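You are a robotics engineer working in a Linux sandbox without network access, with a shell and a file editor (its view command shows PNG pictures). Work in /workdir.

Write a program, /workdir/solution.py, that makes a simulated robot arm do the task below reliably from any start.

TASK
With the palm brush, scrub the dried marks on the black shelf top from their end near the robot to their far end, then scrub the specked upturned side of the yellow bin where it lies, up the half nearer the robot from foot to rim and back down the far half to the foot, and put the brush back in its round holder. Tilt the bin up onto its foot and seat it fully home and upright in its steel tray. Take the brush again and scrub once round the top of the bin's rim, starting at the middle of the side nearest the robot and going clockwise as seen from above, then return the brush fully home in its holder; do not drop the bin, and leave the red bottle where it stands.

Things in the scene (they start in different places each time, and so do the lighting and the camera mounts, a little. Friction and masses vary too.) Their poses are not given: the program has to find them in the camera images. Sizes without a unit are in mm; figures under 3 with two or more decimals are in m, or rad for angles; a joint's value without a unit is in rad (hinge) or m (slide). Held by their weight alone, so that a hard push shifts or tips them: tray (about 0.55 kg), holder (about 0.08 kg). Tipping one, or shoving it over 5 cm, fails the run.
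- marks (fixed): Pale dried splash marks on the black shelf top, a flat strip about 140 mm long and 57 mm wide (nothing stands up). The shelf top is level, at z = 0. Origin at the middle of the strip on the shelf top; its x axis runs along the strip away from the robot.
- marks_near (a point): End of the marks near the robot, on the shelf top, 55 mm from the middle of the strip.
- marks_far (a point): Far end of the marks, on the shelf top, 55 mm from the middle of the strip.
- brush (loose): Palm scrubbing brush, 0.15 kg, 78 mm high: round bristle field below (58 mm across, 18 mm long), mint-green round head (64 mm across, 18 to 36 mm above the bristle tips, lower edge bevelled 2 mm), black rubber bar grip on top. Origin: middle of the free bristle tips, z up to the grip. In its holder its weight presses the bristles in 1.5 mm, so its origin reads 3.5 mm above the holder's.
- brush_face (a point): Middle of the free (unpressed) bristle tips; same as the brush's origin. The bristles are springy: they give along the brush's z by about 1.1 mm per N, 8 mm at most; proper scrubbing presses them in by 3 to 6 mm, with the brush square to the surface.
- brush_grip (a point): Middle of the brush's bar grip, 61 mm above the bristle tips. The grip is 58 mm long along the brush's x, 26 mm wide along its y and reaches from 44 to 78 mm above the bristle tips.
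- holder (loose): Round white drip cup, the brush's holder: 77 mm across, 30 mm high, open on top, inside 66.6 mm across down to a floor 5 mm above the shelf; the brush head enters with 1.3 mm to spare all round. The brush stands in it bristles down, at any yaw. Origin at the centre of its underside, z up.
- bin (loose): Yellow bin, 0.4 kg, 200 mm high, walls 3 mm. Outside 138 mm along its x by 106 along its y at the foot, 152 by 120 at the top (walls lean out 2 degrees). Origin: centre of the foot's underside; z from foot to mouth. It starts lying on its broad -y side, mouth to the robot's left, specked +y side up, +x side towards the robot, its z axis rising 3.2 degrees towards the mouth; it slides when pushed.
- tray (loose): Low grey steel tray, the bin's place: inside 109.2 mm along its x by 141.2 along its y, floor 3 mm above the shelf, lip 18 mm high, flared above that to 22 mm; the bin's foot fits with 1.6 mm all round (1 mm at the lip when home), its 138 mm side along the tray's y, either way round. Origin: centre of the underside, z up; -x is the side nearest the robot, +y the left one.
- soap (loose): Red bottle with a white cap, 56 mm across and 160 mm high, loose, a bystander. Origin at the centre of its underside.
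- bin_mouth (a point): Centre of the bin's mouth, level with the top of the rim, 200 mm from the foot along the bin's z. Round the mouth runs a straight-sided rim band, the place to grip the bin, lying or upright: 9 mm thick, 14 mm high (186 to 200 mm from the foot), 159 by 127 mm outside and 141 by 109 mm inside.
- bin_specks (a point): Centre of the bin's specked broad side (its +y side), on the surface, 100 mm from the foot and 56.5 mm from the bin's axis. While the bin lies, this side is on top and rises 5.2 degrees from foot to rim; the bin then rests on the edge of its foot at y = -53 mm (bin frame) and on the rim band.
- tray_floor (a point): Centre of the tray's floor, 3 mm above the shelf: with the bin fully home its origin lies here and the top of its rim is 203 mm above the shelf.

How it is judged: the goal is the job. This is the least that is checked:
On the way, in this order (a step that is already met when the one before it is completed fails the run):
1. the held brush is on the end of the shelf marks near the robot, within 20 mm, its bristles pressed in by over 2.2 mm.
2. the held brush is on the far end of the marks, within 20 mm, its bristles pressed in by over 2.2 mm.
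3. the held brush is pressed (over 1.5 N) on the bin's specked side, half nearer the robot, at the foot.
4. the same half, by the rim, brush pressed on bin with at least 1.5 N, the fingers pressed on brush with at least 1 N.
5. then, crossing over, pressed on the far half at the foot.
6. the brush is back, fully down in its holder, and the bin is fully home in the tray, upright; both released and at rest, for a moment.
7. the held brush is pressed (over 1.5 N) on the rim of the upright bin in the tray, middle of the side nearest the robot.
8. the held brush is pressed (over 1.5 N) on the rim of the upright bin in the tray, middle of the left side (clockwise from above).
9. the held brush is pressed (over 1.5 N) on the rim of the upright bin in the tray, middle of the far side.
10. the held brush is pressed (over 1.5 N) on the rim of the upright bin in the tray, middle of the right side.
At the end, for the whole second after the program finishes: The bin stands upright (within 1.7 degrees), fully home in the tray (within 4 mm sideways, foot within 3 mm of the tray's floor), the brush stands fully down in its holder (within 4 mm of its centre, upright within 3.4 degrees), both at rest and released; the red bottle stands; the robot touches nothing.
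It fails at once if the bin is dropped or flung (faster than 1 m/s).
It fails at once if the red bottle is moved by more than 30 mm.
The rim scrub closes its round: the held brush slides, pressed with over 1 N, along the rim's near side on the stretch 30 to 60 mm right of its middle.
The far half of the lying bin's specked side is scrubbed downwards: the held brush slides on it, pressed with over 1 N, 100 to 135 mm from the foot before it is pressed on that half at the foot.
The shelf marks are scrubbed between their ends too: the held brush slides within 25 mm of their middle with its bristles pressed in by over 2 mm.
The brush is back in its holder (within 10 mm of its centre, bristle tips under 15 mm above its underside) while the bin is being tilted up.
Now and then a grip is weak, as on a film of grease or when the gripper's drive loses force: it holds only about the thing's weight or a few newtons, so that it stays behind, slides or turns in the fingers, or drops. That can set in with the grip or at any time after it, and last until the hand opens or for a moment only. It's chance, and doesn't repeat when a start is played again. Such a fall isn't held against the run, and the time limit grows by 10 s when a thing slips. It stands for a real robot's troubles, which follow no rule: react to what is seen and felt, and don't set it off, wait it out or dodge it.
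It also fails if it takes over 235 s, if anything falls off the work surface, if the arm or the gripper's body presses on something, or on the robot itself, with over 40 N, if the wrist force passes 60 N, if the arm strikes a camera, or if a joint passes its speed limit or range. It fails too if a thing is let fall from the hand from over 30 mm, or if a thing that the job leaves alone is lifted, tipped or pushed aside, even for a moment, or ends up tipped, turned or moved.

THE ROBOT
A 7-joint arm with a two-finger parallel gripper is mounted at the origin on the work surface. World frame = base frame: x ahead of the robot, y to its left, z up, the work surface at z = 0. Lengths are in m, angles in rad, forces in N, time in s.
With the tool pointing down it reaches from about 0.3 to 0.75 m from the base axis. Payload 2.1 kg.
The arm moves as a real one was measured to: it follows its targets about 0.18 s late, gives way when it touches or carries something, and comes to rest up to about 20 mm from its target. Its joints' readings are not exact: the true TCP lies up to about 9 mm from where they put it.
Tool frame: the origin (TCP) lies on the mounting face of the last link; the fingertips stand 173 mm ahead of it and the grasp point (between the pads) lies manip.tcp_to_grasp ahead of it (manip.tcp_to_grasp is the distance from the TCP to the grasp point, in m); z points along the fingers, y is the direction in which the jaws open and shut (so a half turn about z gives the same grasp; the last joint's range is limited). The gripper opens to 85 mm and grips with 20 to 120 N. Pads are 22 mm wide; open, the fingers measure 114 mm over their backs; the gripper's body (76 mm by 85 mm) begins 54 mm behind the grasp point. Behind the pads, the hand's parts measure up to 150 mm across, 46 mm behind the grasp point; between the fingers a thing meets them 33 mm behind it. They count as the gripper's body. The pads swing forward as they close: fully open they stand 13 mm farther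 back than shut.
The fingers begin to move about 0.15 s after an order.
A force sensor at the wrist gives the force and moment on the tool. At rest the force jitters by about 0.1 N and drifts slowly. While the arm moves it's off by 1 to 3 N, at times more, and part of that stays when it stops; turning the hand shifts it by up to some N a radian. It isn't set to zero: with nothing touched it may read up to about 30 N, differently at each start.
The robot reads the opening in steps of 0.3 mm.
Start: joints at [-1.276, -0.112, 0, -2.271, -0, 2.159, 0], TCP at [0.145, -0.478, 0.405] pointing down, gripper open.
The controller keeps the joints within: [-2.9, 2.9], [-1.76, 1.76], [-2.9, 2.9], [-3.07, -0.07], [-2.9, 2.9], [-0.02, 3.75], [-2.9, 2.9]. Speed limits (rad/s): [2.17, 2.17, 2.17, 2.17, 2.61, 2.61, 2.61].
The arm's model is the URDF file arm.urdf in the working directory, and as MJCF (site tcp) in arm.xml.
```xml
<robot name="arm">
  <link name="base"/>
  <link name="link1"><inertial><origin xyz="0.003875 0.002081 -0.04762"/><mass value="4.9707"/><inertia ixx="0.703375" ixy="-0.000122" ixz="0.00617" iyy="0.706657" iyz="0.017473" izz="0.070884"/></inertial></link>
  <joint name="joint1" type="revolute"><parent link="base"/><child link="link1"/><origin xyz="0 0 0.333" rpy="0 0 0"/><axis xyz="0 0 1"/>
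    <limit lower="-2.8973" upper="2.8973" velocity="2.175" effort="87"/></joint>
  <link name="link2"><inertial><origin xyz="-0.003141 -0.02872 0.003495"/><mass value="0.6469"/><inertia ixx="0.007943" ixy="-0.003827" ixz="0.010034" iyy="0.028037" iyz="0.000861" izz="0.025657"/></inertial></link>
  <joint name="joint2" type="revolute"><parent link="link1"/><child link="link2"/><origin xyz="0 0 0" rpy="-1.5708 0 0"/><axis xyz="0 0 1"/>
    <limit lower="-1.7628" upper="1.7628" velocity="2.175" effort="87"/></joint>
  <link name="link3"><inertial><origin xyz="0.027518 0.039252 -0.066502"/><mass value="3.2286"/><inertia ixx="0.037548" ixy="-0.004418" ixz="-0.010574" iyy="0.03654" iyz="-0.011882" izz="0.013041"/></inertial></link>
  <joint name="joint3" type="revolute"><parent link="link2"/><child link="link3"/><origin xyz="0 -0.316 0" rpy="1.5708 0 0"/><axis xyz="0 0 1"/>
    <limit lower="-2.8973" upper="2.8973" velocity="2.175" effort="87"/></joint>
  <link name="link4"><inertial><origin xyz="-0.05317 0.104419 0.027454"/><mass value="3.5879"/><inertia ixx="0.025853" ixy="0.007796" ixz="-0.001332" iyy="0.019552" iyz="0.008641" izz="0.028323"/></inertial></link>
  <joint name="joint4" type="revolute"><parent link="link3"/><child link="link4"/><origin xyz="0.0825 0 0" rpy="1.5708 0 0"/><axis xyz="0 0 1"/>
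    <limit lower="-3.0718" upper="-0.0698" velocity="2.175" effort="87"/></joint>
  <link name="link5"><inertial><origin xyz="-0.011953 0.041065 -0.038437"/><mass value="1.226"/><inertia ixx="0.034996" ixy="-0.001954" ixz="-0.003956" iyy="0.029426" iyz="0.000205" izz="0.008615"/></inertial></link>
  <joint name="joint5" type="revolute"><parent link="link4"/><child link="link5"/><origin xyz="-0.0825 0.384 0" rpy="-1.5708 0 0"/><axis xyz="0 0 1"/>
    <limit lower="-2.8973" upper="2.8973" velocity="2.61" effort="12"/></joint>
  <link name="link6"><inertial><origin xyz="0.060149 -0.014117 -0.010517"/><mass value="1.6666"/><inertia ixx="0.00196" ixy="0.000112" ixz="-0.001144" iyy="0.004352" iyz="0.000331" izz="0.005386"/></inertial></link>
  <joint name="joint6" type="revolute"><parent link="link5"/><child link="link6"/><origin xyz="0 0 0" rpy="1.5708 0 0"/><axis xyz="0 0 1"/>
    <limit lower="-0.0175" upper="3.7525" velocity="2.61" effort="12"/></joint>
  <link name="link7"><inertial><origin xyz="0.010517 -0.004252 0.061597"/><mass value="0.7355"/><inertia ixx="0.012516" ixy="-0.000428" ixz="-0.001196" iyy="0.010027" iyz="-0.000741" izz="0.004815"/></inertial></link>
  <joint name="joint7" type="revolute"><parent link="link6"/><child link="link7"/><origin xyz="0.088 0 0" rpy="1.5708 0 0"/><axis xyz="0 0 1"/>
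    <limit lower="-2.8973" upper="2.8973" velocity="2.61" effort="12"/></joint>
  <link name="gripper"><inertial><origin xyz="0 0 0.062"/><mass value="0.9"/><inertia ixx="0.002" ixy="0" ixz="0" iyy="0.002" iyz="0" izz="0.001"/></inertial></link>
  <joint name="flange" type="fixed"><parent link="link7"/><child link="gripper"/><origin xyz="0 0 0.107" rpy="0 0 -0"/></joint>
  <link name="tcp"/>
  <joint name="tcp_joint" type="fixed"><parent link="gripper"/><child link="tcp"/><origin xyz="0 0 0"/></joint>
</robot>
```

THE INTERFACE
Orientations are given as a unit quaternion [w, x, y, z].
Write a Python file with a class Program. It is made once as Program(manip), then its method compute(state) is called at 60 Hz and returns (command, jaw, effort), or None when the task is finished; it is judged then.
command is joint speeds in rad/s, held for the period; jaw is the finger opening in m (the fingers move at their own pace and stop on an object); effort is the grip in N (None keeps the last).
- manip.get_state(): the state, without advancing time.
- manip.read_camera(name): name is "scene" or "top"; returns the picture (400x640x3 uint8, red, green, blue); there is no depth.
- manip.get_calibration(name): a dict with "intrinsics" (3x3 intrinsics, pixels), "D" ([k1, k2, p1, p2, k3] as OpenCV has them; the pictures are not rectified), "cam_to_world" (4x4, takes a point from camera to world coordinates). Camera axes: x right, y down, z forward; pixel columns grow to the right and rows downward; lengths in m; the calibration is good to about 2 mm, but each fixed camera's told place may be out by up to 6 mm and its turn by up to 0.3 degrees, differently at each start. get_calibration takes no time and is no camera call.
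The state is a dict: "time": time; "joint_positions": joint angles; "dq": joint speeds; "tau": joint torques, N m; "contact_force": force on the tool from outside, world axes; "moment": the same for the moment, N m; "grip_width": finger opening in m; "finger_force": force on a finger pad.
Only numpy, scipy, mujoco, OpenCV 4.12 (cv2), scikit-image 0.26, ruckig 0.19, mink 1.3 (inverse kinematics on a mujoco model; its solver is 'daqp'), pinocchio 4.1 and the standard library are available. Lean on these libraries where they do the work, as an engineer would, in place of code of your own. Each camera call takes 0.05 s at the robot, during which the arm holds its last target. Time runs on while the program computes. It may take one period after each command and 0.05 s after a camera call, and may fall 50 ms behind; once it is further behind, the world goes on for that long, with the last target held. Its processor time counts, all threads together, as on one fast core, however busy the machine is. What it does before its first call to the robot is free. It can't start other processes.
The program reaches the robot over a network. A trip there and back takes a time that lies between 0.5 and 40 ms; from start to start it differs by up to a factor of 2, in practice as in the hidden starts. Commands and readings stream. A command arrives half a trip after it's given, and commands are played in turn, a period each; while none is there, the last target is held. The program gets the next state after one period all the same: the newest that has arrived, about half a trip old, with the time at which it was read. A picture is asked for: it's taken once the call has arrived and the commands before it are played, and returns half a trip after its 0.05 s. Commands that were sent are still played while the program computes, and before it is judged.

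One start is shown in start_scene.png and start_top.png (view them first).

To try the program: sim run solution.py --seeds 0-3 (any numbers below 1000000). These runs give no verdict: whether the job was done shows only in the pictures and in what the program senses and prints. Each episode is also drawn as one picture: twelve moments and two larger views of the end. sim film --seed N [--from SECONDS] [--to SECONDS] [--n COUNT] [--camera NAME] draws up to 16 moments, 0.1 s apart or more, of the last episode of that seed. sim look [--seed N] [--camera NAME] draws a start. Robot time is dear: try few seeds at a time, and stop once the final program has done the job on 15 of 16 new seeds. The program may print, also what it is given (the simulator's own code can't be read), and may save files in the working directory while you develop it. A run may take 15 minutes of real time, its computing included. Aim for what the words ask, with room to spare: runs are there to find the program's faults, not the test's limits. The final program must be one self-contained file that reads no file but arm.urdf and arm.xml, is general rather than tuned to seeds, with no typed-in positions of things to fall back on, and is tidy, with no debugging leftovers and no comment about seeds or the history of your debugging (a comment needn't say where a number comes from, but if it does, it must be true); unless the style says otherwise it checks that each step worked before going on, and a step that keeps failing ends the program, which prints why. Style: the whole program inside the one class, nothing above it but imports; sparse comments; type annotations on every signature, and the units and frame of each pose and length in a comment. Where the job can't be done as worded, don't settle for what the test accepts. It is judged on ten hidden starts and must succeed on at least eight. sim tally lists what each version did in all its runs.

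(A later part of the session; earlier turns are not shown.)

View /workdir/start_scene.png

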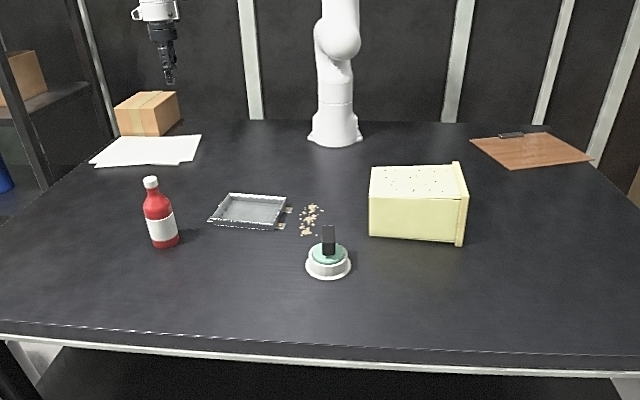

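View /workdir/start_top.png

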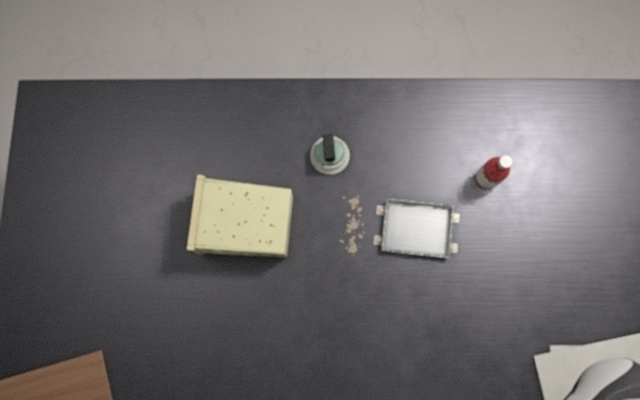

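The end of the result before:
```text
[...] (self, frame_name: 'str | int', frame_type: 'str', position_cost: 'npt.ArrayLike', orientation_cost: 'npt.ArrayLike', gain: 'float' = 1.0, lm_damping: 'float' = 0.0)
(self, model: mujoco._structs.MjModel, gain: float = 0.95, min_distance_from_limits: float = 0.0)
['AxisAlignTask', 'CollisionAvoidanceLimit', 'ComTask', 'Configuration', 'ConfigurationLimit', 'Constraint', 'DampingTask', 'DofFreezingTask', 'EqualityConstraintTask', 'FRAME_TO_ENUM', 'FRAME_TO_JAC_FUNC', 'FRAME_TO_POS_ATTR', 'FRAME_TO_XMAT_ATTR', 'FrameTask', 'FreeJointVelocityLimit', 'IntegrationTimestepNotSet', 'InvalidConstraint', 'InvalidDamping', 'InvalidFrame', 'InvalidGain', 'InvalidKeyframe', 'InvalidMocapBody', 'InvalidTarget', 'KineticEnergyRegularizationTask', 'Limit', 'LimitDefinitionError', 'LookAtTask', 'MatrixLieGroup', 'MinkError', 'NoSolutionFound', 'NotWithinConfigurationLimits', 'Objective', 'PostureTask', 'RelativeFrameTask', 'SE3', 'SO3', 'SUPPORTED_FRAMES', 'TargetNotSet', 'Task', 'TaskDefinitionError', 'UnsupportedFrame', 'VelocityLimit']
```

```bash
cd /workdir/dev; cat > kin.py <<'E'
import numpy as np, mujoco, mink, time, itertools
from per import Per
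pose=Per.pose
np.set_printoptions(precision=2,suppress=True,linewidth=200)
m=mujoco.MjModel.from_xml_path('../arm.xml');cf=mink.Configuration(m)
ft=mink.FrameTask('tcp','site',1.,.3);pt=mink.PostureTask(m,np.array([1,1,3,1,1,1,.3])*1e-3,gain=.05);pt.set_target(np.array([0,0,0,-2,0,2,0.]));lim=[mink.ConfigurationLimit(m,min_distance_from_limits=.08)]
def ik(T,q,n):
    cf.update(q);ft.set_target(mink.SE3.from_matrix(T@pose((0,0,-.1547))))
    for i in range(n): cf.integrate_inplace(mink.solve_ik(cf,[ft,pt],1.,'daqp',1e-6,limits=lim),1.)
    return cf.q.copy(),np.linalg.norm(ft.compute_error(cf))
for mode,al,turn in itertools.product(('short',),(30,40),(-1,1)):
  Q=[];Er=[];Z=[];G=[]
  for bx,by,yw,tx,ty,tw in itertools.product((.42,.52),(.09,.17),(-10,20),(.44,.51),(-.17,-.27),(-28,5)):
    if (tx==.44)!=(bx==.42): continue
    piv=pose((bx-.0*yw,by,0),(0,0,np.radians(yw)))
    def B(t): return piv@pose(r=(0,0,np.pi))@pose(r=(np.radians(t),0,0))@pose((0,.053,0))
    a=np.radians(al);g=np.eye(4);z=np.array([0,-np.sin(a),-np.cos(a)]);y=np.array([-1.,0,0]);g[:3,:3]=np.c_[np.cross(y,z),y,z];g[:3,3]=[.075,0,.19]
    q=np.array([.5,0.3,0,-2,0,2.2,0.5]);T0=B(86.8)@g
    for k in range(20): 
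        q,e=ik(B(86.8*k/19)@g@pose((0,0,-.06*k/19)),q,3)
    qs=[q];es=[e]
    for t in np.linspace(86.8,0,20): q,e=ik(B(t)@g,q,3);qs.append(q);es.append(e);Z.append(cf.data.xpos[4:,2].min())
    G.append(qs[1])
    U=B(0);y0=np.pi+np.radians(yw);y1=np.pi+np.radians(tw)+turn*np.pi/2
    for u in np.linspace(0,1,25):
        q,e=ik(pose(U[:3,3]*(1-u)+u*np.array([tx,ty,.03]),(0,0,y0+(y1-y0)*u))@g,q,3);qs.append(q);es.append(e)
    Q+=qs;Er.append(max(es))
  Q=np.array(Q);print(al,turn,'err',np.round(max(Er),4),np.mean(np.array(Er)>1e-3),'z',round(min(Z),2),Q.min(0),Q.max(0),'\n  grasp',np.mean(G,0),'end',q)
t=time.time();[ik(T0,q,1) for i in range(300)];print((time.time()-t)/300)
E
TZ=.02 python3 kin.py
```

```text
30 -1 err 3.061 0.125 z 0.15 [-2.82 -1.68 -2.82 -2.99 -2.82  0.06 -2.74] [ 1.65  1.68  2.7  -0.17  2.35  3.04  2.6 ] 
  grasp [ 0.94  0.82  0.38 -1.8  -0.86  1.57 -0.67] end [-0.33 -0.14 -0.04 -2.54  0.72  2.81 -1.1 ]
30 1 err 3.6178 0.71875 z 0.15 [-2.82 -1.68 -2.82 -2.99 -2.82  0.06 -2.82] [ 1.81  1.68  2.7  -0.17  2.82  3.67  2.6 ] 
  grasp [ 0.94  0.82  0.38 -1.8  -0.86  1.57 -0.67] end [-1.37 -0.28  2.54 -2.97  2.81  3.67  1.57]
40 -1 err 1.1576 0.46875 z 0.17 [-2.34 -1.49 -2.68 -2.99 -0.76  1.28 -2.82] [ 2.82  1.59  2.51 -0.95  2.47  3.58  0.51] 
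  grasp [ 0.91  0.62  0.01 -1.82 -0.54  1.74 -0.43] end [-0.31 -0.14 -0.04 -2.55  1.3   2.86 -1.64]
40 1 err 3.5547 0.5625 z 0.17 [-2.82 -1.43 -2.82 -2.99 -2.66  0.1  -2.82] [ 1.41  1.68  2.7  -0.18  2.79  3.67  2.54] 
  grasp [ 0.91  0.62  0.01 -1.82 -0.54  1.74 -0.43] end [-1.14 -1.43  2.6  -2.99  1.24  0.1  -2.82]
0.00022839864095052084
```

```bash
cd /workdir; cat > solution.py <<'E'
from collections import deque
from itertools import product
from typing import Any, Callable, Generator, Optional, Sequence

import cv2
import mink
import mujoco
import numpy as np
from numpy.typing import ArrayLike
from ruckig import InputParameter, Ruckig, Trajectory
from scipy.ndimage import gaussian_filter1d
from scipy.optimize import least_squares
from scipy.spatial.transform import Rotation


class Program:
    Steps = Generator[None, None, Any]
    Views = dict[str, dict[str, np.ndarray]]
    Parts = list[tuple[np.ndarray, Optional[str]]]

    class Trouble(Exception):
        """A step went wrong and may be tried again."""

    DT = 1 / 60
    LAG = 6
    STIFF = np.array([40, 30, 50, 25, 35, 25, 10.0]), np.repeat([400, 15.0], 3)
    DAMP = np.array([4, 6, 5, 5, 3, 2, 1.0]), np.repeat([37, 2.0], 3)
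    FRICTION = np.array([0.75, 1.15, 0.75, 0.95, 0.6, 0.58, 0.49])
    GIVE = 0.0011
    SEATED = 0.0035
    WORK_YAW = -np.pi / 2

    def __init__(self, manip: Any) -> None:
        self.manip = manip
        self.model = mujoco.MjModel.from_xml_path("arm.xml")
        self.data = mujoco.MjData(self.model)
        self.config = mink.Configuration(self.model)
        self.reach = mink.FrameTask("tcp", "site", 1.0, 0.3)
        self.posture = mink.PostureTask(self.model, [1e-3, 1e-3, 4e-3, 1e-3, 1e-3, 1e-3, 3e-4], gain=0.03)
        self.posture.set_target(np.array([0, 0, 0, -2, 0, 2, 0.0]))
        self.limits = [mink.ConfigurationLimit(self.model, min_distance_from_limits=0.1),
                       mink.VelocityLimit(self.model, {f"joint{i}": 0.2 for i in range(1, 8)})]
        box, disc = self.box, self.disc
        self.bin_parts = [(np.vstack([box(0.134, 0.106, 0), box(0.138, 0.102, 0), box(0.151, 0.112, 0.186),
                                      box(0.144, 0.119, 0.186)]), "light"), (box(0.159, 0.127, 0.186, 0.2), "light")]
        self.holder_parts = [(disc(0.0465, 0, 0.002), "light"), (disc(0.0385, 0.002, 0.03), None)]
        self.tray_parts = [(box(0.1225, 0.1545, 0.0202), "light")]
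        self.brush_parts = [(disc(0.032, 0.019, 0.035), "mint"), (box(0.058, 0.026, 0.044, 0.078), "dark")]
        self.held_parts = [self.brush_parts[0], (box(0.06, 0.028, 0.044, 0.078), None),
                           (box(0.026, 0.06, 0.044, 0.09), None)]

        self.calibration = {cam: manip.get_calibration(cam) for cam in ("top", "scene")}
        self.eyes = {cam: np.array(c["cam_to_world"]) for cam, c in self.calibration.items()}
        self.grasp = self.pose((0, 0, manip.tcp_to_grasp))
        self.state = manip.get_state()
        self.home = np.array(self.state["joint_positions"])
        self.q, self.sent, self.speed = self.home.copy(), self.home.copy(), np.zeros(7)
        self.history = deque([self.home] * (self.LAG + 1), self.LAG + 1)
        self.forces = deque(maxlen=18)
        self.integral = np.array([-0.45, -1.3, -0.35, 1.15, 0, 0, 0])
        self.learn = 1.5
        self.load = np.zeros(3)
        self.offset = np.zeros(3)
        self.jaw, self.effort = 0.085, 40.0
        self.in_hand = np.eye(4)
        self.job = self.run()

    def compute(self, state: dict) -> Optional[tuple[np.ndarray, float, float]]:
        self.state = state
        self.forces.append(np.array(state["contact_force"]))
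        try:
            next(self.job)
        except StopIteration:
            return None
        except self.Trouble as trouble:
            print(f"Stopped: {trouble}")
            return None
        return self.track(), self.jaw, self.effort

    def note(self, *a: Any) -> None:
        pass

    # ---- the job

    def run(self) -> Steps:
        self.survey()
        yield from self.take_brush()
        yield from self.scrub_marks()
        yield from self.scrub_side()
        yield from self.return_brush()
        yield from self.stand_bin()
        yield from self.seat_bin()
        yield from self.take_brush()
        yield from self.scrub_rim()
        yield from self.return_brush()
        yield from self.step_back()
        views = self.look()
        self.note("end", self.find_brush(views), self.refit(views, self.holder_parts, self.holder)[0], self.find_bin(views))

    def take_brush(self) -> Steps:
        self.note("take", self.brush)
        options = [self.brush @ self.pose((0, 0, 0.065), (0, 0, turn)) @ self.pose(turn=(np.pi, 0, 0)) for turn in (0, np.pi)]
        hand = max(options, key=lambda T: np.cos(self.yaw(T) - self.WORK_YAW - 0.4))
        self.jaw = 0.075
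        yield from self.travel(hand @ self.pose((0, 0, -0.06)), 0.3)
        yield from self.glide(hand, 0.1)
        yield from self.close(0.026, 60)
        hand = self.hand()
        self.in_hand = self.pose((0, 0, hand[2, 3] - self.brush[2, 3]), (np.pi, 0, 0))
        views = self.look(["scene"])
        self.holder = self.refit(views, self.holder_parts, self.holder)[0]
        first = self.holder[:2, 3] - (hand @ self.in_hand)[:2, 3]
        self.load = np.array([0, 0, 1.5])
        yield from self.glide(self.pose((0, 0, 0.06)) @ hand, 0.1)
        yield from self.glide(self.down(self.aim()[:3, 3], self.WORK_YAW))
        yield from self.settle()
        seen = self.see_held_brush()
        now = self.hand()
        second = seen[:2, 3] - (now @ self.in_hand)[:2, 3]
        rows = np.vstack([np.c_[np.eye(2), hand[:2, 0]], np.c_[np.eye(2), now[:2, 0]] * 2, np.eye(3) * 0.15])
        x = np.linalg.lstsq(rows, np.r_[first, 2 * second, 0, 0, 0], rcond=None)[0]
        self.note("calib", first, second, x, self.in_hand[2, 3:])
        self.offset[:2] += x[:2]
        self.in_hand[0, 3] = x[2]

    def see_held_brush(self) -> np.ndarray:
        views = self.look(["scene"])
        self.holder = self.refit(views, self.holder_parts, self.holder)[0]
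        seen, share = self.refit(views, self.held_parts, self.hand() @ self.in_hand, (0.01, 0.01, 1e-5, 1e-5, 1e-5, 1e-5))
        self.note("held", seen[:3, 3] - (self.hand() @ self.in_hand)[:3, 3], share, self.holder)
        return seen

    def carrying(self, frame: np.ndarray, point: ArrayLike) -> np.ndarray:
        turn = self.pose(point, (0, 0, self.WORK_YAW - self.yaw(frame)))
        return frame @ turn @ np.linalg.inv(self.in_hand)

    def return_brush(self) -> Steps:
        self.note("return")
        yield from self.carry(self.carrying(self.holder, (0, 0, 0.06)))
        yield from self.settle()
        seen = self.see_held_brush()
        self.offset[:2] += (seen - self.hand() @ self.in_hand)[:2, 3]
        yield from self.glide(self.carrying(self.holder, (0, 0, 0.036)), 0.08)
        yield from self.settle()
        zero = self.force(18)
        yield from self.glide(self.carrying(self.holder, (0, 0, self.SEATED)), 0.03, lambda: (self.force() - zero)[2] > 6)
        self.load = np.zeros(3)
        yield from self.wait(0.3)
        self.brush = self.hand() @ self.in_hand
        self.note("seated", self.brush, self.force(12) - zero)
        yield from self.release(0.07)
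        yield from self.glide(self.pose((0, 0, 0.06)) @ self.aim())

    def scrub_marks(self) -> Steps:
        yield from self.scrub(self.marks, [(-0.058, 0), (0.058, 0)], 4.1)

    def scrub_side(self) -> Steps:
        side = self.bin @ self.pose((0, 0.053, 0), (-np.radians(92), 0, 0))
        yield from self.scrub(side, [(0.035, -0.025), (0.035, -0.152), (-0.035, -0.152), (-0.035, -0.025)], 4.0)

    def scrub_rim(self) -> Steps:
        rim = self.pose(self.apply(self.bin, (0, 0, 0.2)), (0, 0, (self.yaw(self.bin) + np.pi) % np.pi - np.pi / 2))
        x, y = 0.059, 0.075
        yield from self.scrub(rim, [(-x, 0), (-x, y), (x, y), (x, -y), (-x, -y), (-x, 0.005)], 3.6)

    def scrub(self, surface: np.ndarray, corners: Sequence[tuple[float, float]], press: float) -> Steps:
        self.note("scrub", surface)
        normal = surface[:3, 2]
        yield from self.carry(self.carrying(surface, (*corners[0], 0.03 if surface[2, 3] < 0.05 else 0.015)))
        yield from self.glide(self.carrying(surface, (*corners[0], 0.008)), 0.08)
        yield from self.settle()
        zero = self.force(18)

        def felt() -> float:
            return (self.force() - zero) @ normal

        def height() -> float:
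            return (np.linalg.inv(surface) @ self.hand() @ self.in_hand)[2, 3]

        if not (yield from self.glide(self.carrying(surface, (*corners[0], -0.016)), 0.012, lambda: felt() > 1.6)):
            raise self.Trouble("the brush met no surface")
        yield from self.wait(0.2)
        level = height() + felt() * self.GIVE - press * self.GIVE
        self.note("touch", np.array([height(), level]), felt())
        self.load = np.array([0, 0, 1.5]) - press * normal
        yield from self.glide(self.carrying(surface, (*corners[0], level)), 0.02)
        trim = 0.0
        points = [np.array(corners[0])] * 25
        for a, b in zip(np.array(corners[:-1]), np.array(corners[1:])):
            points += [a + u * (b - a) for u in self.ramp(np.linalg.norm(b - a) / 0.04, 0.4)]
        log = []
        for point in points + [points[-1]] * 15:
            trim = np.clip(trim + (felt() - press) * self.GIVE * 0.8 * self.DT, -0.003, 0.003)
            yield from self.step(self.carrying(surface, (*point, level + trim)))
            log.append((felt(), (height() - level) * 1e3))
        self.note("scrubbed", np.percentile(log, [0, 50, 100], axis=0).T.ravel() / 1e3)
        self.load = np.array([0, 0, 1.5])
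        yield from self.glide(self.pose(0.025 * normal) @ self.aim(), 0.08)

    def rim_grip(self, side: int, pitch: float, flip: float) -> np.ndarray:
        across = (0.075, 0.059)[side % 2]
        return (self.pose(turn=(0, 0, side * np.pi / 2)) @ self.pose((across, 0, 0.191), (pitch, 0, 0))
                @ self.pose(turn=(0, 0, np.pi / 2 + flip)) @ self.pose(turn=(np.pi, 0, 0)))

    def stand_bin(self) -> Steps:
        views = self.look(["scene"])
        self.bin = self.refit(views, self.bin_parts, self.bin, (0.01, 0.01, 1e-5, 1e-5, 1e-5, 0.05))[0]
        self.note("stand", self.bin)
        edge = self.bin @ self.pose((0, -0.053, 0))
        angle = np.arccos(self.bin[2, 2])
        def tilted(u: float) -> np.ndarray:
            return edge @ self.pose(turn=(-u * angle, 0, 0)) @ self.pose((0, 0.053, 0))
        grip = self.rim_grip(0, -np.radians(32), 0)
        hand = self.bin @ grip
        self.jaw = 0.05
        yield from self.travel(self.pose((0, 0.03, 0.09)) @ hand @ self.pose((0, 0, -0.06)), 0.3)
        yield from self.glide(hand @ self.pose((0, 0, -0.06)))
        yield from self.glide(hand, 0.06)
        yield from self.close(0.009, 100)
        grip = np.linalg.inv(self.bin) @ self.hand()
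        self.learn = 0.3
        for u in self.ramp(4.5, 1.0):
            self.load = np.array([0, 0, 2.0 * (1 - u)])
            yield from self.step(tilted(u) @ grip)
        yield from self.wait(0.4)
        self.bin = tilted(1)
        self.look()
        yield from self.release(0.05)
        self.learn = 1.5
        yield from self.glide(self.aim() @ self.pose((0, 0, -0.06)), 0.12)

    def seat_bin(self) -> Steps:
        views = self.look()
        flat = (0.02, 0.02, 1e-5, 1e-5, 1e-5, 0.1)
        upright = self.pose(self.bin[:3, 3] * [1, 1, 0], (0, 0, self.yaw(self.bin)))
        self.bin, share = self.refit({"scene": views["scene"]}, self.bin_parts, upright, flat, (12, 8, 4, 2))
        self.note("seat", self.bin, share)
        grip = self.rim_grip(3, 0, np.pi)
        hand = self.bin @ grip
        yield from self.glide(hand @ self.pose((0, 0, -0.055)))
        yield from self.glide(hand, 0.08)
        yield from self.close(0.009, 100)
        self.bin, share = self.refit(self.look(["scene"]), self.bin_parts, self.bin, flat)
        self.note("gripped", self.bin, share)
        self.in_hand = np.linalg.inv(self.hand()) @ self.bin
        goal = min((self.tray @ self.pose(turn=(0, 0, t * np.pi / 2)) for t in (1, -1)),
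                   key=lambda T: -np.cos(self.yaw(T) - self.yaw(self.bin)))
        self.load = np.array([0, 0, 4.0])
        yield from self.glide(self.pose((0, 0, 0.036)) @ self.aim(), 0.06)
        yield from self.glide(self.pose((0, 0, 0.036)) @ goal @ np.linalg.inv(self.in_hand), 0.15)
        for _ in range(2):
            yield from self.settle()
            hand = self.hand()
            views = self.look()
            x, shares = self.fit({"scene": views["scene"]}, [(self.bin_parts, lambda x: self.nudge(hand, x) @ self.in_hand)],
                                 (0.003, 0.003, 0.0005, 0.03, 0.03, 0.015))
            self.in_hand = np.linalg.inv(hand) @ self.nudge(hand, x) @ self.in_hand
            self.note("hover", x, shares)
            yield from self.glide(self.pose((0, 0, 0.03)) @ goal @ np.linalg.inv(self.in_hand), 0.05)
        yield from self.settle()
        zero = self.force(18)
        self.learn = 0.3
        yield from self.glide(self.pose((0, 0, -0.012)) @ goal @ np.linalg.inv(self.in_hand), 0.02,
                              lambda: (self.force() - zero)[2] > 7)
        self.note("down", self.hand() @ self.in_hand, self.force() - zero)
        self.bin = self.hand() @ self.in_hand
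        self.load = np.zeros(3)
        yield from self.glide(self.hand(), 0.05)
        yield from self.release(0.04)
        self.learn = 1.5
        yield from self.glide(self.pose((0, 0, 0.06)) @ self.aim())
        yield from self.step_back()
        views = self.look()
        self.bin = self.find_bin(views)
        self.holder = self.refit(views, self.holder_parts, self.holder)[0]
        self.brush = self.find_brush(views)
        self.note("home", self.bin, self.tray)

    def step_back(self) -> Steps:
        yield from self.travel(self.down((0.3, -0.3, 0.3), self.WORK_YAW), 0.3)
        yield from self.wait(0.2)

    def close(self, width: float, effort: float) -> Steps:
        yield from self.settle()
        self.effort, self.learn = 20.0, 0.0
        while self.jaw > 0:
            self.jaw = max(self.jaw - (0.1 if self.jaw > width + 0.025 else 0.04) * self.DT, 0.0)
            yield
        self.effort = effort
        yield from self.wait(0.35)
        self.learn = 1.5
        self.note("closed", np.array([self.state["grip_width"]]), self.state["finger_force"])
        if abs(self.state["grip_width"] - width) > 0.005:
            raise self.Trouble("the fingers closed on the wrong width")

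    def release(self, width: float) -> Steps:
        self.jaw = self.state["grip_width"]
        while self.jaw < width:
            self.jaw += 0.08 * self.DT
            yield
        yield from self.wait(0.25)

    # ---- motion

    def hand(self, q: Optional[np.ndarray] = None) -> np.ndarray:
        self.data.qpos[:] = self.state["joint_positions"] if q is None else q
        mujoco.mj_kinematics(self.model, self.data)
        T = np.eye(4)
        T[:3, :3], T[:3, 3] = self.data.site_xmat[0].reshape(3, 3), self.data.site_xpos[0] + self.offset
        return T @ self.grasp

    def aim(self) -> np.ndarray:
        return self.hand(self.q)

    def force(self, count: int = 6) -> np.ndarray:
        return np.mean(list(self.forces)[-count:], axis=0)

    def solve(self, hand: np.ndarray, q: np.ndarray, rounds: int) -> tuple[np.ndarray, float]:
        self.config.update(q)
        self.reach.set_target(mink.SE3.from_matrix(self.pose(-self.offset) @ hand @ np.linalg.inv(self.grasp)))
        for _ in range(rounds):
            move = mink.solve_ik(self.config, [self.reach, self.posture], 1.0, "daqp", 1e-6, limits=self.limits)
            self.config.integrate_inplace(move, 1.0)
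        return self.config.q.copy(), float(np.linalg.norm(self.reach.compute_error(self.config)))

    def track(self) -> np.ndarray:
        speed = (self.q - self.history[-1]) / self.DT
        acceleration = np.clip((speed - self.speed) / self.DT, -4, 4)
        self.speed = speed
        self.history.append(self.q)
        error = self.history[0] - self.state["joint_positions"]
        grasp_point = self.aim()[:3, 3] - self.offset
        mujoco.mj_comPos(self.model, self.data)
        mujoco.mj_makeM(self.model, self.data)
        J, at_grasp, inertial = np.zeros((6, 7)), np.zeros((3, 7)), np.zeros(7)
        mujoco.mj_jacSite(self.model, self.data, J[:3], J[3:], 0)
        mujoco.mj_jac(self.model, self.data, at_grasp, None, grasp_point, self.model.site_bodyid[0])
        mujoco.mj_mulM(self.model, self.data, inertial, acceleration)
        stiff, damp = (np.diag(joint) + J.T * tool @ J for joint, tool in (self.STIFF, self.DAMP))
        self.integral += self.learn / (1 + 4 * abs(speed).max()) * stiff @ error * self.DT
        self.integral = np.clip(self.integral, -6, 6)
        friction = 0.9 * self.FRICTION * np.clip(speed / 0.003 + error / 0.0015, -1, 1)
        torque = damp @ speed + inertial + friction + self.integral + at_grasp.T @ self.load
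        target = self.q + 0.5 * error + np.linalg.solve(stiff, torque)
        command = np.clip((target - self.sent) / self.DT, -1.7, 1.7)
        self.sent += command * self.DT
        return command

    def ramp(self, cruise: float, blend: float) -> list[float]:
        plan, trajectory = InputParameter(1), Trajectory(1)
        cruise = max(cruise, 0.01)
        plan.target_position, plan.max_velocity = [1.0], [1 / cruise]
        plan.max_acceleration, plan.max_jerk = [2 / cruise / blend], [4 / cruise / blend**2]
        Ruckig(1).calculate(plan, trajectory)
        return [trajectory.at_time(t)[0][0] for t in np.arange(self.DT, trajectory.duration, self.DT)] + [1.0]

    def step(self, hand: np.ndarray) -> Steps:
        q, miss = self.solve(hand, self.q, 1)
        if miss > 0.02:
            raise self.Trouble("a pose is out of reach")
        self.q = q
        yield

    def wait(self, seconds: float) -> Steps:
        for _ in range(round(seconds / self.DT)):
            yield

    def settle(self) -> Steps:
        yield from self.wait(0.3)
        for _ in range(50):
            if np.linalg.norm((self.hand() - self.aim())[:3, 3]) < 0.0008 and abs(self.state["dq"]).max() < 0.01:
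                break
            yield

    def glide(self, goal: np.ndarray, speed: float = 0.22, stop: Callable[[], bool] = lambda: False) -> Steps:
        start = self.aim()
        change = np.r_[(goal - start)[:3, 3], Rotation.from_matrix(goal[:3, :3] @ start[:3, :3].T).as_rotvec()]
        cruise = max(np.linalg.norm(change[:3]) / speed, np.linalg.norm(change[3:]) / min(0.9, 5 * speed))
        for u in self.ramp(cruise, 0.3 + 1.5 * speed):
            if stop():
                return True
            yield from self.step(self.nudge(start, u * change))
        return False

    def carry(self, goal: np.ndarray) -> Steps:
        start = self.aim()
        level = max(start[2, 3], goal[2, 3], self.in_hand[2, 3] + 0.05)
        yield from self.glide(self.pose((0, 0, level - start[2, 3])) @ start)
        yield from self.glide(self.pose((0, 0, level - goal[2, 3])) @ goal)
        yield from self.glide(goal)

    def travel(self, goal: np.ndarray, level: float) -> Steps:
        start = self.aim()
        if start[2, 3] < level - 0.06:
            yield from self.glide(self.pose((0, 0, level - 0.04 - start[2, 3])) @ start, 0.3)
        above = self.pose((0, 0, max(level - 0.04 - goal[2, 3], 0))) @ goal
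        q0 = self.q
        q1, miss = self.solve(above, q0, 80)
        if miss > 0.002:
            raise self.Trouble("a pose is out of reach")
        for u in self.ramp(abs(q1 - q0).max() / 1.0, 0.8):
            self.q = q0 + u * (q1 - q0)
            yield
        yield from self.glide(goal, 0.3)

    # ---- vision

    def survey(self) -> None:
        views = self.look(frames=3)
        top = {"top": views["top"]}
        outline = self.on_plane("top", self.blob(top["top"]["yellow"] > 25, "bin"), 0.11)
        centre, _, degrees = cv2.minAreaRect(outline[:, :2].astype(np.float32))
        yaw = np.radians((degrees + 45) % 90 - 45)
        lying = (self.pose((*centre, 0), (0, 0, yaw + np.pi)) @ self.pose((0, 0.1, 0), (np.radians(86.77), 0, 0))
                 @ self.pose((0, 0.053, 0)))
        mint = cv2.GaussianBlur(top["top"]["mint"], (0, 0), 8)
        holder = self.pose(self.on_plane("top", cv2.minMaxLoc(mint)[3], 0.04)[0] * [1, 1, 0])
        parts = self.bin_parts, self.holder_parts, self.tray_parts
        poses = [self.refit(top, p, T, reaches=r)[0] for p, T, r in
                 zip(parts, (lying, holder, self.find_tray(views)), ((8, 4), (8, 4), (3,)))]
        things = [(p, lambda x, T=T, i=i: self.nudge(T, (x[i], x[i + 1], 0, 0, 0, x[i + 2])))
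                  for p, T, i in zip(parts, poses, (0, 3, 6))]
        told = self.eyes

        def eyes(x: np.ndarray) -> dict[str, np.ndarray]:
            return {"top": self.nudge(told["top"], x[9:15]), "scene": self.nudge(told["scene"], x[15:])}

        x, shares = self.fit(views, things, [0.02, 0.02, 0.1] * 3 + [0.003] * 12, (7, 4, 3, 2, 2), eyes)
        self.bin, self.holder, self.tray = (place(x) for _, place in things)
        self.brush = self.find_brush(views)
        self.marks = self.find_marks(views)
        self.bottle = self.on_plane("top", self.blob(views["top"]["red"] > 30, "bottle").mean(0), 0.1)[0]
        self.note("survey", shares, self.bin, self.holder, self.tray, self.brush, self.marks, self.bottle)

    def plan_view(self, image: np.ndarray, z: float) -> tuple[np.ndarray, np.ndarray]:
        x, y = np.meshgrid(np.arange(0.25, 0.85, 0.002), np.arange(-0.5, 0.5, 0.002), indexing="ij")
        points = np.dstack([x, y, np.full_like(x, z)])
        return self.sample(image, self.project("top", points).reshape(*x.shape, 2)), points

    def find_tray(self, views: Views) -> np.ndarray:
        tan, points = self.plan_view(views["top"]["tan"], 0.004)
        spots = np.clip(cv2.GaussianBlur(tan, (0, 0), 1.5) - cv2.GaussianBlur(tan, (0, 0), 5), 0, 10)

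        def under(yaw: float, corners: np.ndarray) -> list[np.ndarray]:
            shifts = np.round(self.apply(self.pose(turn=(0, 0, yaw)), corners)[:, :2] / 0.002).astype(int)
            return [np.roll(spots, -shift, (0, 1)) for shift in shifts]

        scores = {yaw: np.min(under(yaw, self.box(0.07, 0.171, 0)), 0) - np.max(under(yaw, self.box(0.02, 0.171, 0)), 0)
                  for yaw in np.radians(np.arange(-90, 90, 3))}
        yaw = max(scores, key=lambda k: scores[k].max())
        if scores[yaw].max() < 2:
            raise self.Trouble("the tray is not in sight")
        return self.pose(points.reshape(-1, 3)[scores[yaw].argmax()] * [1, 1, 0], (0, 0, yaw))

    def find_marks(self, views: Views) -> np.ndarray:
        tan, points = self.plan_view(views["top"]["tan"], 0)
        other = self.plan_view(np.float32((views["top"]["yellow"] > 35) | (views["top"]["red"] > 10)), 0)[0]
        weight = np.clip(cv2.morphologyEx(cv2.GaussianBlur(tan, (0, 0), 1), cv2.MORPH_TOPHAT, np.ones((21, 21))) - 8, 0, 10)
        weight[cv2.dilate(other, np.ones((15, 15))) > 0.5] = 0
        weight[(abs(self.apply(np.linalg.inv(self.tray), points)[..., :2]) < (0.062, 0.095)).all(-1)] = 0
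        weight[np.linalg.norm(points - self.holder[:3, 3], axis=-1) < 0.06] = 0
        centre = points.reshape(-1, 3)[cv2.blur(weight, (25, 70)).argmax()]
        for _ in range(3):
            near = (np.linalg.norm(points - centre, axis=-1) < 0.09) & (weight > 3)
            if near.sum() < 100:
                raise self.Trouble("the marks are not in sight")
            centre = points[near].mean(0)
        axis = np.linalg.eigh(np.cov(points[near][:, :2].T))[1][:, 1]
        axis = np.r_[axis, 0] * np.sign(axis @ centre[:2])
        ends = np.percentile((points[near] - centre) @ axis, (2, 98))
        self.note("marks", ends, near.sum())
        return self.pose(centre + axis * ends.mean(), (0, 0, np.arctan2(axis[1], axis[0])))

    def find_brush(self, views: Views) -> np.ndarray:
        grip = self.brush_parts[1][0]

        def darkness(T: np.ndarray) -> float:
            mask = np.zeros(views["top"]["dark"].shape, np.uint8)
            cv2.fillConvexPoly(mask, cv2.convexHull(np.int32(self.project("top", self.apply(T, grip)) * 8)), 1, shift=3)
            return cv2.mean(views["top"]["dark"], mask)[0]

        best = max((self.pose(self.holder[:3, 3] + [0, 0, self.SEATED], (0, 0, yaw)) for yaw in np.radians(np.arange(0, 180, 5))), key=darkness)
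        return self.refit(views, self.brush_parts[1:], best, (0.002, 0.002, 0.002, 1e-5, 1e-5, 0.1), (3, 2))[0]

    def find_bin(self, views: Views) -> np.ndarray:
        T, share = self.refit(views, self.bin_parts, self.bin, (0.01, 0.01, 0.01, 0.1, 0.1, 0.1))
        self.note("bin", T, share)
        return T

    def refit(self, views: Views, parts: Parts, guess: np.ndarray, spread: ArrayLike = (0.02, 0.02, 1e-5, 1e-5, 1e-5, 0.1),
              reaches: Sequence[int] = (7, 4, 2)) -> tuple[np.ndarray, float]:
        x, shares = self.fit(views, [(parts, lambda x: self.nudge(guess, x))], spread, reaches)
        return self.nudge(guess, x), min(shares)

    def fit(self, views: Views, things: list[tuple[Parts, Callable]], spread: ArrayLike,
            reaches: Sequence[int] = (7, 4, 2), eyes: Optional[Callable] = None) -> tuple[np.ndarray, list[float]]:
        def misses(x: np.ndarray) -> list[np.ndarray]:
            if eyes:
                self.eyes = eyes(x)
            return [(self.project(cam, self.apply(place(x), e[:, :3])) * e[:, 3:5]).sum(1) - e[:, 5] for cam, place, e in found]

        def residuals(x: np.ndarray) -> np.ndarray:
            robust = [e[:, 6] * d / (1 + (d / 0.8) ** 2) ** 0.25 for (_, _, e), d in zip(found, misses(x))]
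            return np.concatenate([0.6 * x / spread, *robust])

        x = np.zeros(len(spread))
        for reach in reaches:
            found = [(cam, place, self.edges(views, cam, parts, place(x), reach)) for cam in views for parts, place in things]
            x = least_squares(residuals, x, x_scale=spread, max_nfev=5, ftol=1e-3).x
            last = misses(x)
        return x, [float(np.mean((abs(d) < 1) & (e[:, 6] > 0))) for (_, _, e), d in zip(found, last)]

    def edges(self, views: Views, cam: str, parts: Parts, T: np.ndarray, reach: int) -> np.ndarray:
        pixels = [self.project(cam, self.apply(T, corners)).astype(np.float32) for corners, _ in parts]
        hulls = [cv2.convexHull(p, returnPoints=False)[:, 0] for p in pixels]
        depth = [np.linalg.norm(self.apply(T, corners.mean(0)) - self.eyes[cam][:3, 3]) for corners, _ in parts]
        across = np.arange(-reach - 2, reach + 2.1, 0.5)
        rows = []
        for k, (corners, channel) in enumerate(parts):
            if channel is None:
                continue
            loop = np.r_[hulls[k], hulls[k][0]]
            sides = np.diff(pixels[k][loop], axis=0)
            lengths = np.linalg.norm(sides, axis=1)
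            arc = np.r_[0, np.cumsum(lengths)]
            at = np.arange(1, arc[-1], 2.0)
            points = np.column_stack([np.interp(at, arc, c) for c in corners[loop].T])
            side = np.searchsorted(arc, at) - 1
            normals = sides[side, ::-1] * [1, -1] / lengths[side, None]
            uv = self.project(cam, self.apply(T, points))
            visible = np.ones(len(uv), bool)
            for j, (_, other) in enumerate(parts):
                if j != k and (depth[j] < depth[k] or other == channel):
                    visible &= [cv2.pointPolygonTest(pixels[j][hulls[j]], tuple(p), True) < -1 for p in uv]
            profile = self.sample(views[cam][channel], uv[:, None] + across[:, None] * normals[:, None])
            fall = -2 * gaussian_filter1d(profile, 1.2, axis=1, order=1)
            n = np.arange(len(uv))
            if parts is self.bin_parts:
                ratio = -gaussian_filter1d(np.log(np.maximum(profile, 0) + 20), 1.2, axis=1, order=1)
                inner = ratio[:, 3:-3]
                peaks = (inner >= ratio[:, 2:-4]) & (inner > ratio[:, 4:-2]) & (inner > 0.35 * ratio.max(1, keepdims=True))
                i = 3 + (peaks * np.arange(1, inner.shape[1] + 1)).argmax(1)
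                i += np.argmax([fall[n, i - 1], fall[n, i], fall[n, i + 1]], 0) - 1
            else:
                i = 3 + (fall * np.exp(-0.5 * (across / reach) ** 2))[:, 3:-3].argmax(1)
            a, b, c = fall[n, i - 1], fall[n, i], fall[n, i + 1]
            shift = across[i] + 0.25 * np.clip((a - c) / np.minimum(a - 2 * b + c, -1e-6), -2, 2)
            weight = np.minimum(b / 15, 1) * (b > 4) * (abs(shift) < reach)
            edge = uv + shift[:, None] * normals
            if parts is self.bin_parts:
                yellow = self.sample(views[cam]["yellow"], np.stack([edge - 3 * normals, edge + 4 * normals]))
                weight *= yellow[0] > yellow[1] + 5
            rows.append(np.c_[points, normals, (edge * normals).sum(1), weight][visible])
        return np.vstack(rows)

    def look(self, cams: Sequence[str] = ("top", "scene"), frames: int = 2) -> Views:
        views = {}
        for cam in cams:
            r, g, b = cv2.split(np.mean([self.manip.read_camera(cam) for _ in range(frames)], axis=0, dtype=np.float32))
            light = 0.3 * r + 0.59 * g + 0.11 * b
            views[cam] = {"light": light, "dark": -light, "mint": 3 * (g - r), "tan": r - b, "red": r - 2 * g,
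                          "yellow": g - b - 2 * np.maximum(r - g - 10, 0)}
        return views

    def blob(self, mask: np.ndarray, name: str) -> np.ndarray:
        count, labels, stats, _ = cv2.connectedComponentsWithStats(mask.astype(np.uint8))
        if count < 2:
            raise self.Trouble(f"the {name} is not in sight")
        return np.argwhere(labels == 1 + stats[1:, cv2.CC_STAT_AREA].argmax())[:, ::-1]

    def project(self, cam: str, points: np.ndarray) -> np.ndarray:
        local = self.apply(np.linalg.inv(self.eyes[cam]), points).reshape(-1, 3)
        lens = self.calibration[cam]
        return cv2.projectPoints(local, np.zeros(3), np.zeros(3), lens["intrinsics"], lens["D"])[0][:, 0]

    def on_plane(self, cam: str, pixels: ArrayLike, z: float) -> np.ndarray:
        lens, eye = self.calibration[cam], self.eyes[cam]
        flat = cv2.undistortPoints(np.array(pixels, float).reshape(-1, 1, 2), lens["intrinsics"], lens["D"])[:, 0]
        rays = np.c_[flat, np.ones(len(flat))] @ eye[:3, :3].T
        return eye[:3, 3] + rays * (z - eye[2, 3]) / rays[:, 2:]

    @staticmethod
    def sample(image: np.ndarray, pixels: np.ndarray) -> np.ndarray:
        return cv2.remap(image, pixels.astype(np.float32), None, cv2.INTER_CUBIC, borderMode=cv2.BORDER_REPLICATE)

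    # ---- geometry

    @staticmethod
    def pose(place: ArrayLike = (0, 0, 0), turn: ArrayLike = (0, 0, 0)) -> np.ndarray:
        T = np.eye(4)
        T[:3, :3], T[:3, 3] = cv2.Rodrigues(np.array(turn, float))[0], place
        return T

    def nudge(self, T: np.ndarray, change: ArrayLike) -> np.ndarray:
        return self.pose(T[:3, 3] + change[:3], change[3:]) @ self.pose(-T[:3, 3]) @ T

    def down(self, place: ArrayLike, yaw: float) -> np.ndarray:
        return self.pose(place, (0, 0, yaw)) @ self.pose(turn=(np.pi, 0, 0))

    @staticmethod
    def apply(T: np.ndarray, points: ArrayLike) -> np.ndarray:
        return np.asarray(points) @ T[:3, :3].T + T[:3, 3]

    @staticmethod
    def yaw(T: np.ndarray) -> float:
        return float(np.arctan2(T[1, 0], T[0, 0]))

    @staticmethod
    def box(x: float, y: float, *heights: float) -> np.ndarray:
        return np.array(list(product((-x / 2, x / 2), (-y / 2, y / 2), heights)))

    @staticmethod
    def disc(radius: float, *heights: float) -> np.ndarray:
        angles = np.linspace(0, 2 * np.pi, 40, endpoint=False)
        return np.array([(radius * np.cos(a), radius * np.sin(a), z) for a in angles for z in heights])
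E
cat > dev/wrap.txt <<'E'


import pickle as _pk, time as _tm
_Base = Program
class Program(_Base):
    def __init__(s, manip):
        s.L=[]; s.I=[]; s.N=[]; s.F=[]
        class M:
            tcp_to_grasp=manip.tcp_to_grasp
            def get_state(_): return manip.get_state()
            def get_calibration(_,c): return manip.get_calibration(c)
            def read_camera(_,c):
                im=manip.read_camera(c); s.I.append((s.state['time'],c,im)); return im
        super().__init__(M())
    def note(s,*a):
        def f(v):
            if isinstance(v,np.ndarray) and v.shape==(4,4):
                return '<%.1f %.1f %.1f yaw %.1f tilt %.1f>'%(*(v[:3,3]*1e3),np.degrees(s.yaw(v)),np.degrees(np.arccos(np.clip(v[2,2],-1,1))))
            if isinstance(v,np.ndarray): return str(np.round(v*(1e3 if abs(v).max()<.2 else 1),1))
            if isinstance(v,float): return '%.2f'%v
            if isinstance(v,(list,tuple)): return '['+' '.join(map(f,v))+']'
            return str(v)
        s.N.append('%.1f '%s.state['time']+' '.join(map(f,a)))
    def fit(s,views,things,*a,**k):
        r=super().fit(views,things,*a,**k)
        s.F.append((s.state['time'],list(views),[(p,pl(r[0])) for p,pl in things],r[1])); return r
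    def dump(s):
        f='data/r_%d.pkl'%(_tm.time()*1e6); print('LOG',f)
        _pk.dump(dict(L=s.L,I=s.I,N=s.N,F=s.F,eyes=s.eyes,cal=s.calibration),open(f,'wb'))
    def compute(s,st):
        try: r=super().compute(st)
        except Exception:
            import traceback; s.N.append(traceback.format_exc()); r=None
        s.L.append(dict(st,q=s.q,ref=s.history[0],sent=s.sent.copy(),integral=s.integral.copy(),hand=s.hand(),aim=s.hand(s.history[0]),jaw=s.jaw))
        if r is None: s.dump()
        return r
E
cat > dev/go.sh <<'E'
#!/bin/bash
cd /workdir; cat solution.py dev/wrap.txt $2 > dev/logged.py; sim run dev/logged.py --seeds $1 > /tmp/o.txt
python3 - <<'P'
import re,os,pickle
t=open('/tmp/o.txt').read()
for b in re.split(r'(?m)^(?=seed \d+:)',t):
    print(b.rstrip())
    m=re.search(r'seed (\d+):.*?LOG (\S+)',b,re.S)
    if m:
        f='data/run%s.pkl'%m[1]; os.rename(m[2],f)
        if not os.environ.get('Q'): print('\n'.join('     '+n for n in pickle.load(open(f,'rb'))['N']))
P
E
chmod +x dev/go.sh; cat > dev/t5.py <<'E'
import sys; sys.path.insert(0,'..')
from util import *
import itertools,os,time
os.chdir('..')
ns={};exec(open('solution.py').read()+open('dev/wrap.txt').read(),ns)
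class M:
    tcp_to_grasp=.1547
    def __init__(s,i): s.d=load(i);s.k=itertools.count()
    def get_calibration(s,c): return s.d[c+'_cal']
    def get_state(s): return s.d['state']
    def read_camera(s,c): return s.d[c][next(s.k)%3]
if __name__=='__main__':
  tl=[]
  for i in range(24):
    m=M(i);p=ns['Program'](m);t=time.process_time();p.survey();print(i,'%.1f'%(time.process_time()-t),*p.N)
    im=cv2.resize(m.d['top'][0][...,::-1],None,fx=3,fy=3,interpolation=cv2.INTER_CUBIC)
    for P in (p.apply(p.marks,[[-.055,0,0],[0,0,0],[.055,0,0]]),p.apply(p.brush,p.brush_parts[1][0][1::2]),p.bottle[None]*[1,1,0]+[0,0,.16]):
        for u in p.project('top',P): cv2.circle(im,tuple(np.round((u*3+1)*8).astype(int)),16,(0,0,255),-1,cv2.LINE_AA,3)
    u=(p.project('top',p.marks[:3,3])[0]*3).astype(int);tl.append(im[u[1]-350:u[1]+110,u[0]-110:u[0]+110])
  cv2.imwrite('/tmp/a.png',np.vstack([np.hstack(tl[i:i+8]) for i in (0,8,16)]))
E
cd dev; OMP_NUM_THREADS=1 python3 t5.py | cut -c1-330
```

View /tmp/a.png

```text
0 0.9 0.4 marks [-63.8  64.1] 780 0.4 survey [0.97 1.00 0.96 0.85 1.00 1.00] <500.0 131.8 52.9 yaw -177.9 tilt 86.8> <673.0 -9.4 0.0 yaw -2.1 tilt 0.0> <501.7 -257.4 0.0 yaw -21.7 tilt 0.0> <675.3 -10.5 5.4 yaw 5.8 tilt 0.0> <489.7 -2.9 0.0 yaw -9.8 tilt 0.0> [ 0.6 -0.4  0.1]
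1 1.1 0.4 marks [-63.9  64.1] 848 0.4 survey [0.86 1.00 0.89 0.76 1.00 0.98] <438.8 125.6 52.9 yaw 178.3 tilt 86.8> <666.2 46.3 0.0 yaw -2.4 tilt 0.0> <468.7 -197.3 -0.0 yaw -14.5 tilt 0.0> <667.0 45.7 2.2 yaw 10.4 tilt 0.0> <488.0 -48.3 0.0 yaw -0.3 tilt 0.0> [ 0.6 -0.4  0.1]
2 0.9 0.4 marks [-64.4  64.4] 803 0.4 survey [0.91 1.00 1.00 0.98 1.00 0.97] <508.2 141.9 52.9 yaw 176.2 tilt 86.8> <656.6 -4.5 0.0 yaw -11.9 tilt 0.0> <476.7 -204.6 0.0 yaw -9.8 tilt 0.0> <656.9 -5.0 1.8 yaw 89.7 tilt 0.0> <483.0 -14.8 0.0 yaw -7.1 tilt 0.0> [ 0.6 -0.3  0.1]
3 1.0 0.4 marks [-64.3  63.7] 784 0.4 survey [0.90 1.00 0.96 0.98 1.00 0.92] <451.5 140.8 52.9 yaw 179.1 tilt 86.8> <646.6 -8.8 -0.0 yaw -5.1 tilt 0.0> <474.3 -211.1 0.0 yaw -1.4 tilt 0.0> <647.3 -10.1 6.0 yaw 147.4 tilt 0.0> <492.0 -42.0 0.0 yaw -0.5 tilt 0.0> [ 0.6 -0.3  0.1]
4 1.3 0.4 marks [-64.4  63.5] 701 0.4 survey [0.98 1.00 0.93 0.98 1.00 0.95] <504.4 157.6 52.9 yaw -172.9 tilt 86.8> <682.6 12.5 0.0 yaw 9.1 tilt 0.0> <472.5 -195.0 -0.0 yaw -16.4 tilt 0.0> <684.9 12.3 -0.9 yaw 107.6 tilt 0.0> <493.9 -19.8 0.0 yaw -1.6 tilt 0.0> [ 0.6 -0.3  0.1]
5 1.1 0.4 marks [-64.   64.2] 785 0.4 survey [0.77 1.00 0.99 0.96 1.00 0.98] <461.6 131.1 52.9 yaw 172.8 tilt 86.8> <679.6 36.0 0.0 yaw -12.7 tilt 0.0> <474.9 -180.7 -0.0 yaw -4.4 tilt 0.0> <680.0 33.7 3.0 yaw 99.3 tilt 0.0> <475.8 2.2 0.0 yaw -5.9 tilt 0.0> [ 0.6 -0.3  0.1]
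Traceback (most recent call last):
  File "/workdir/dev/t5.py", line 15, in <module>
    m=M(i);p=ns['Program'](m);t=time.process_time();p.survey();print(i,'%.1f'%(time.process_time()-t),*p.N)
                                                    ~~~~~~~~^^
  File "<string>", line 432, in survey
  File "<string>", line 568, in blob
Program.Trouble: the bottle is not in sight
```

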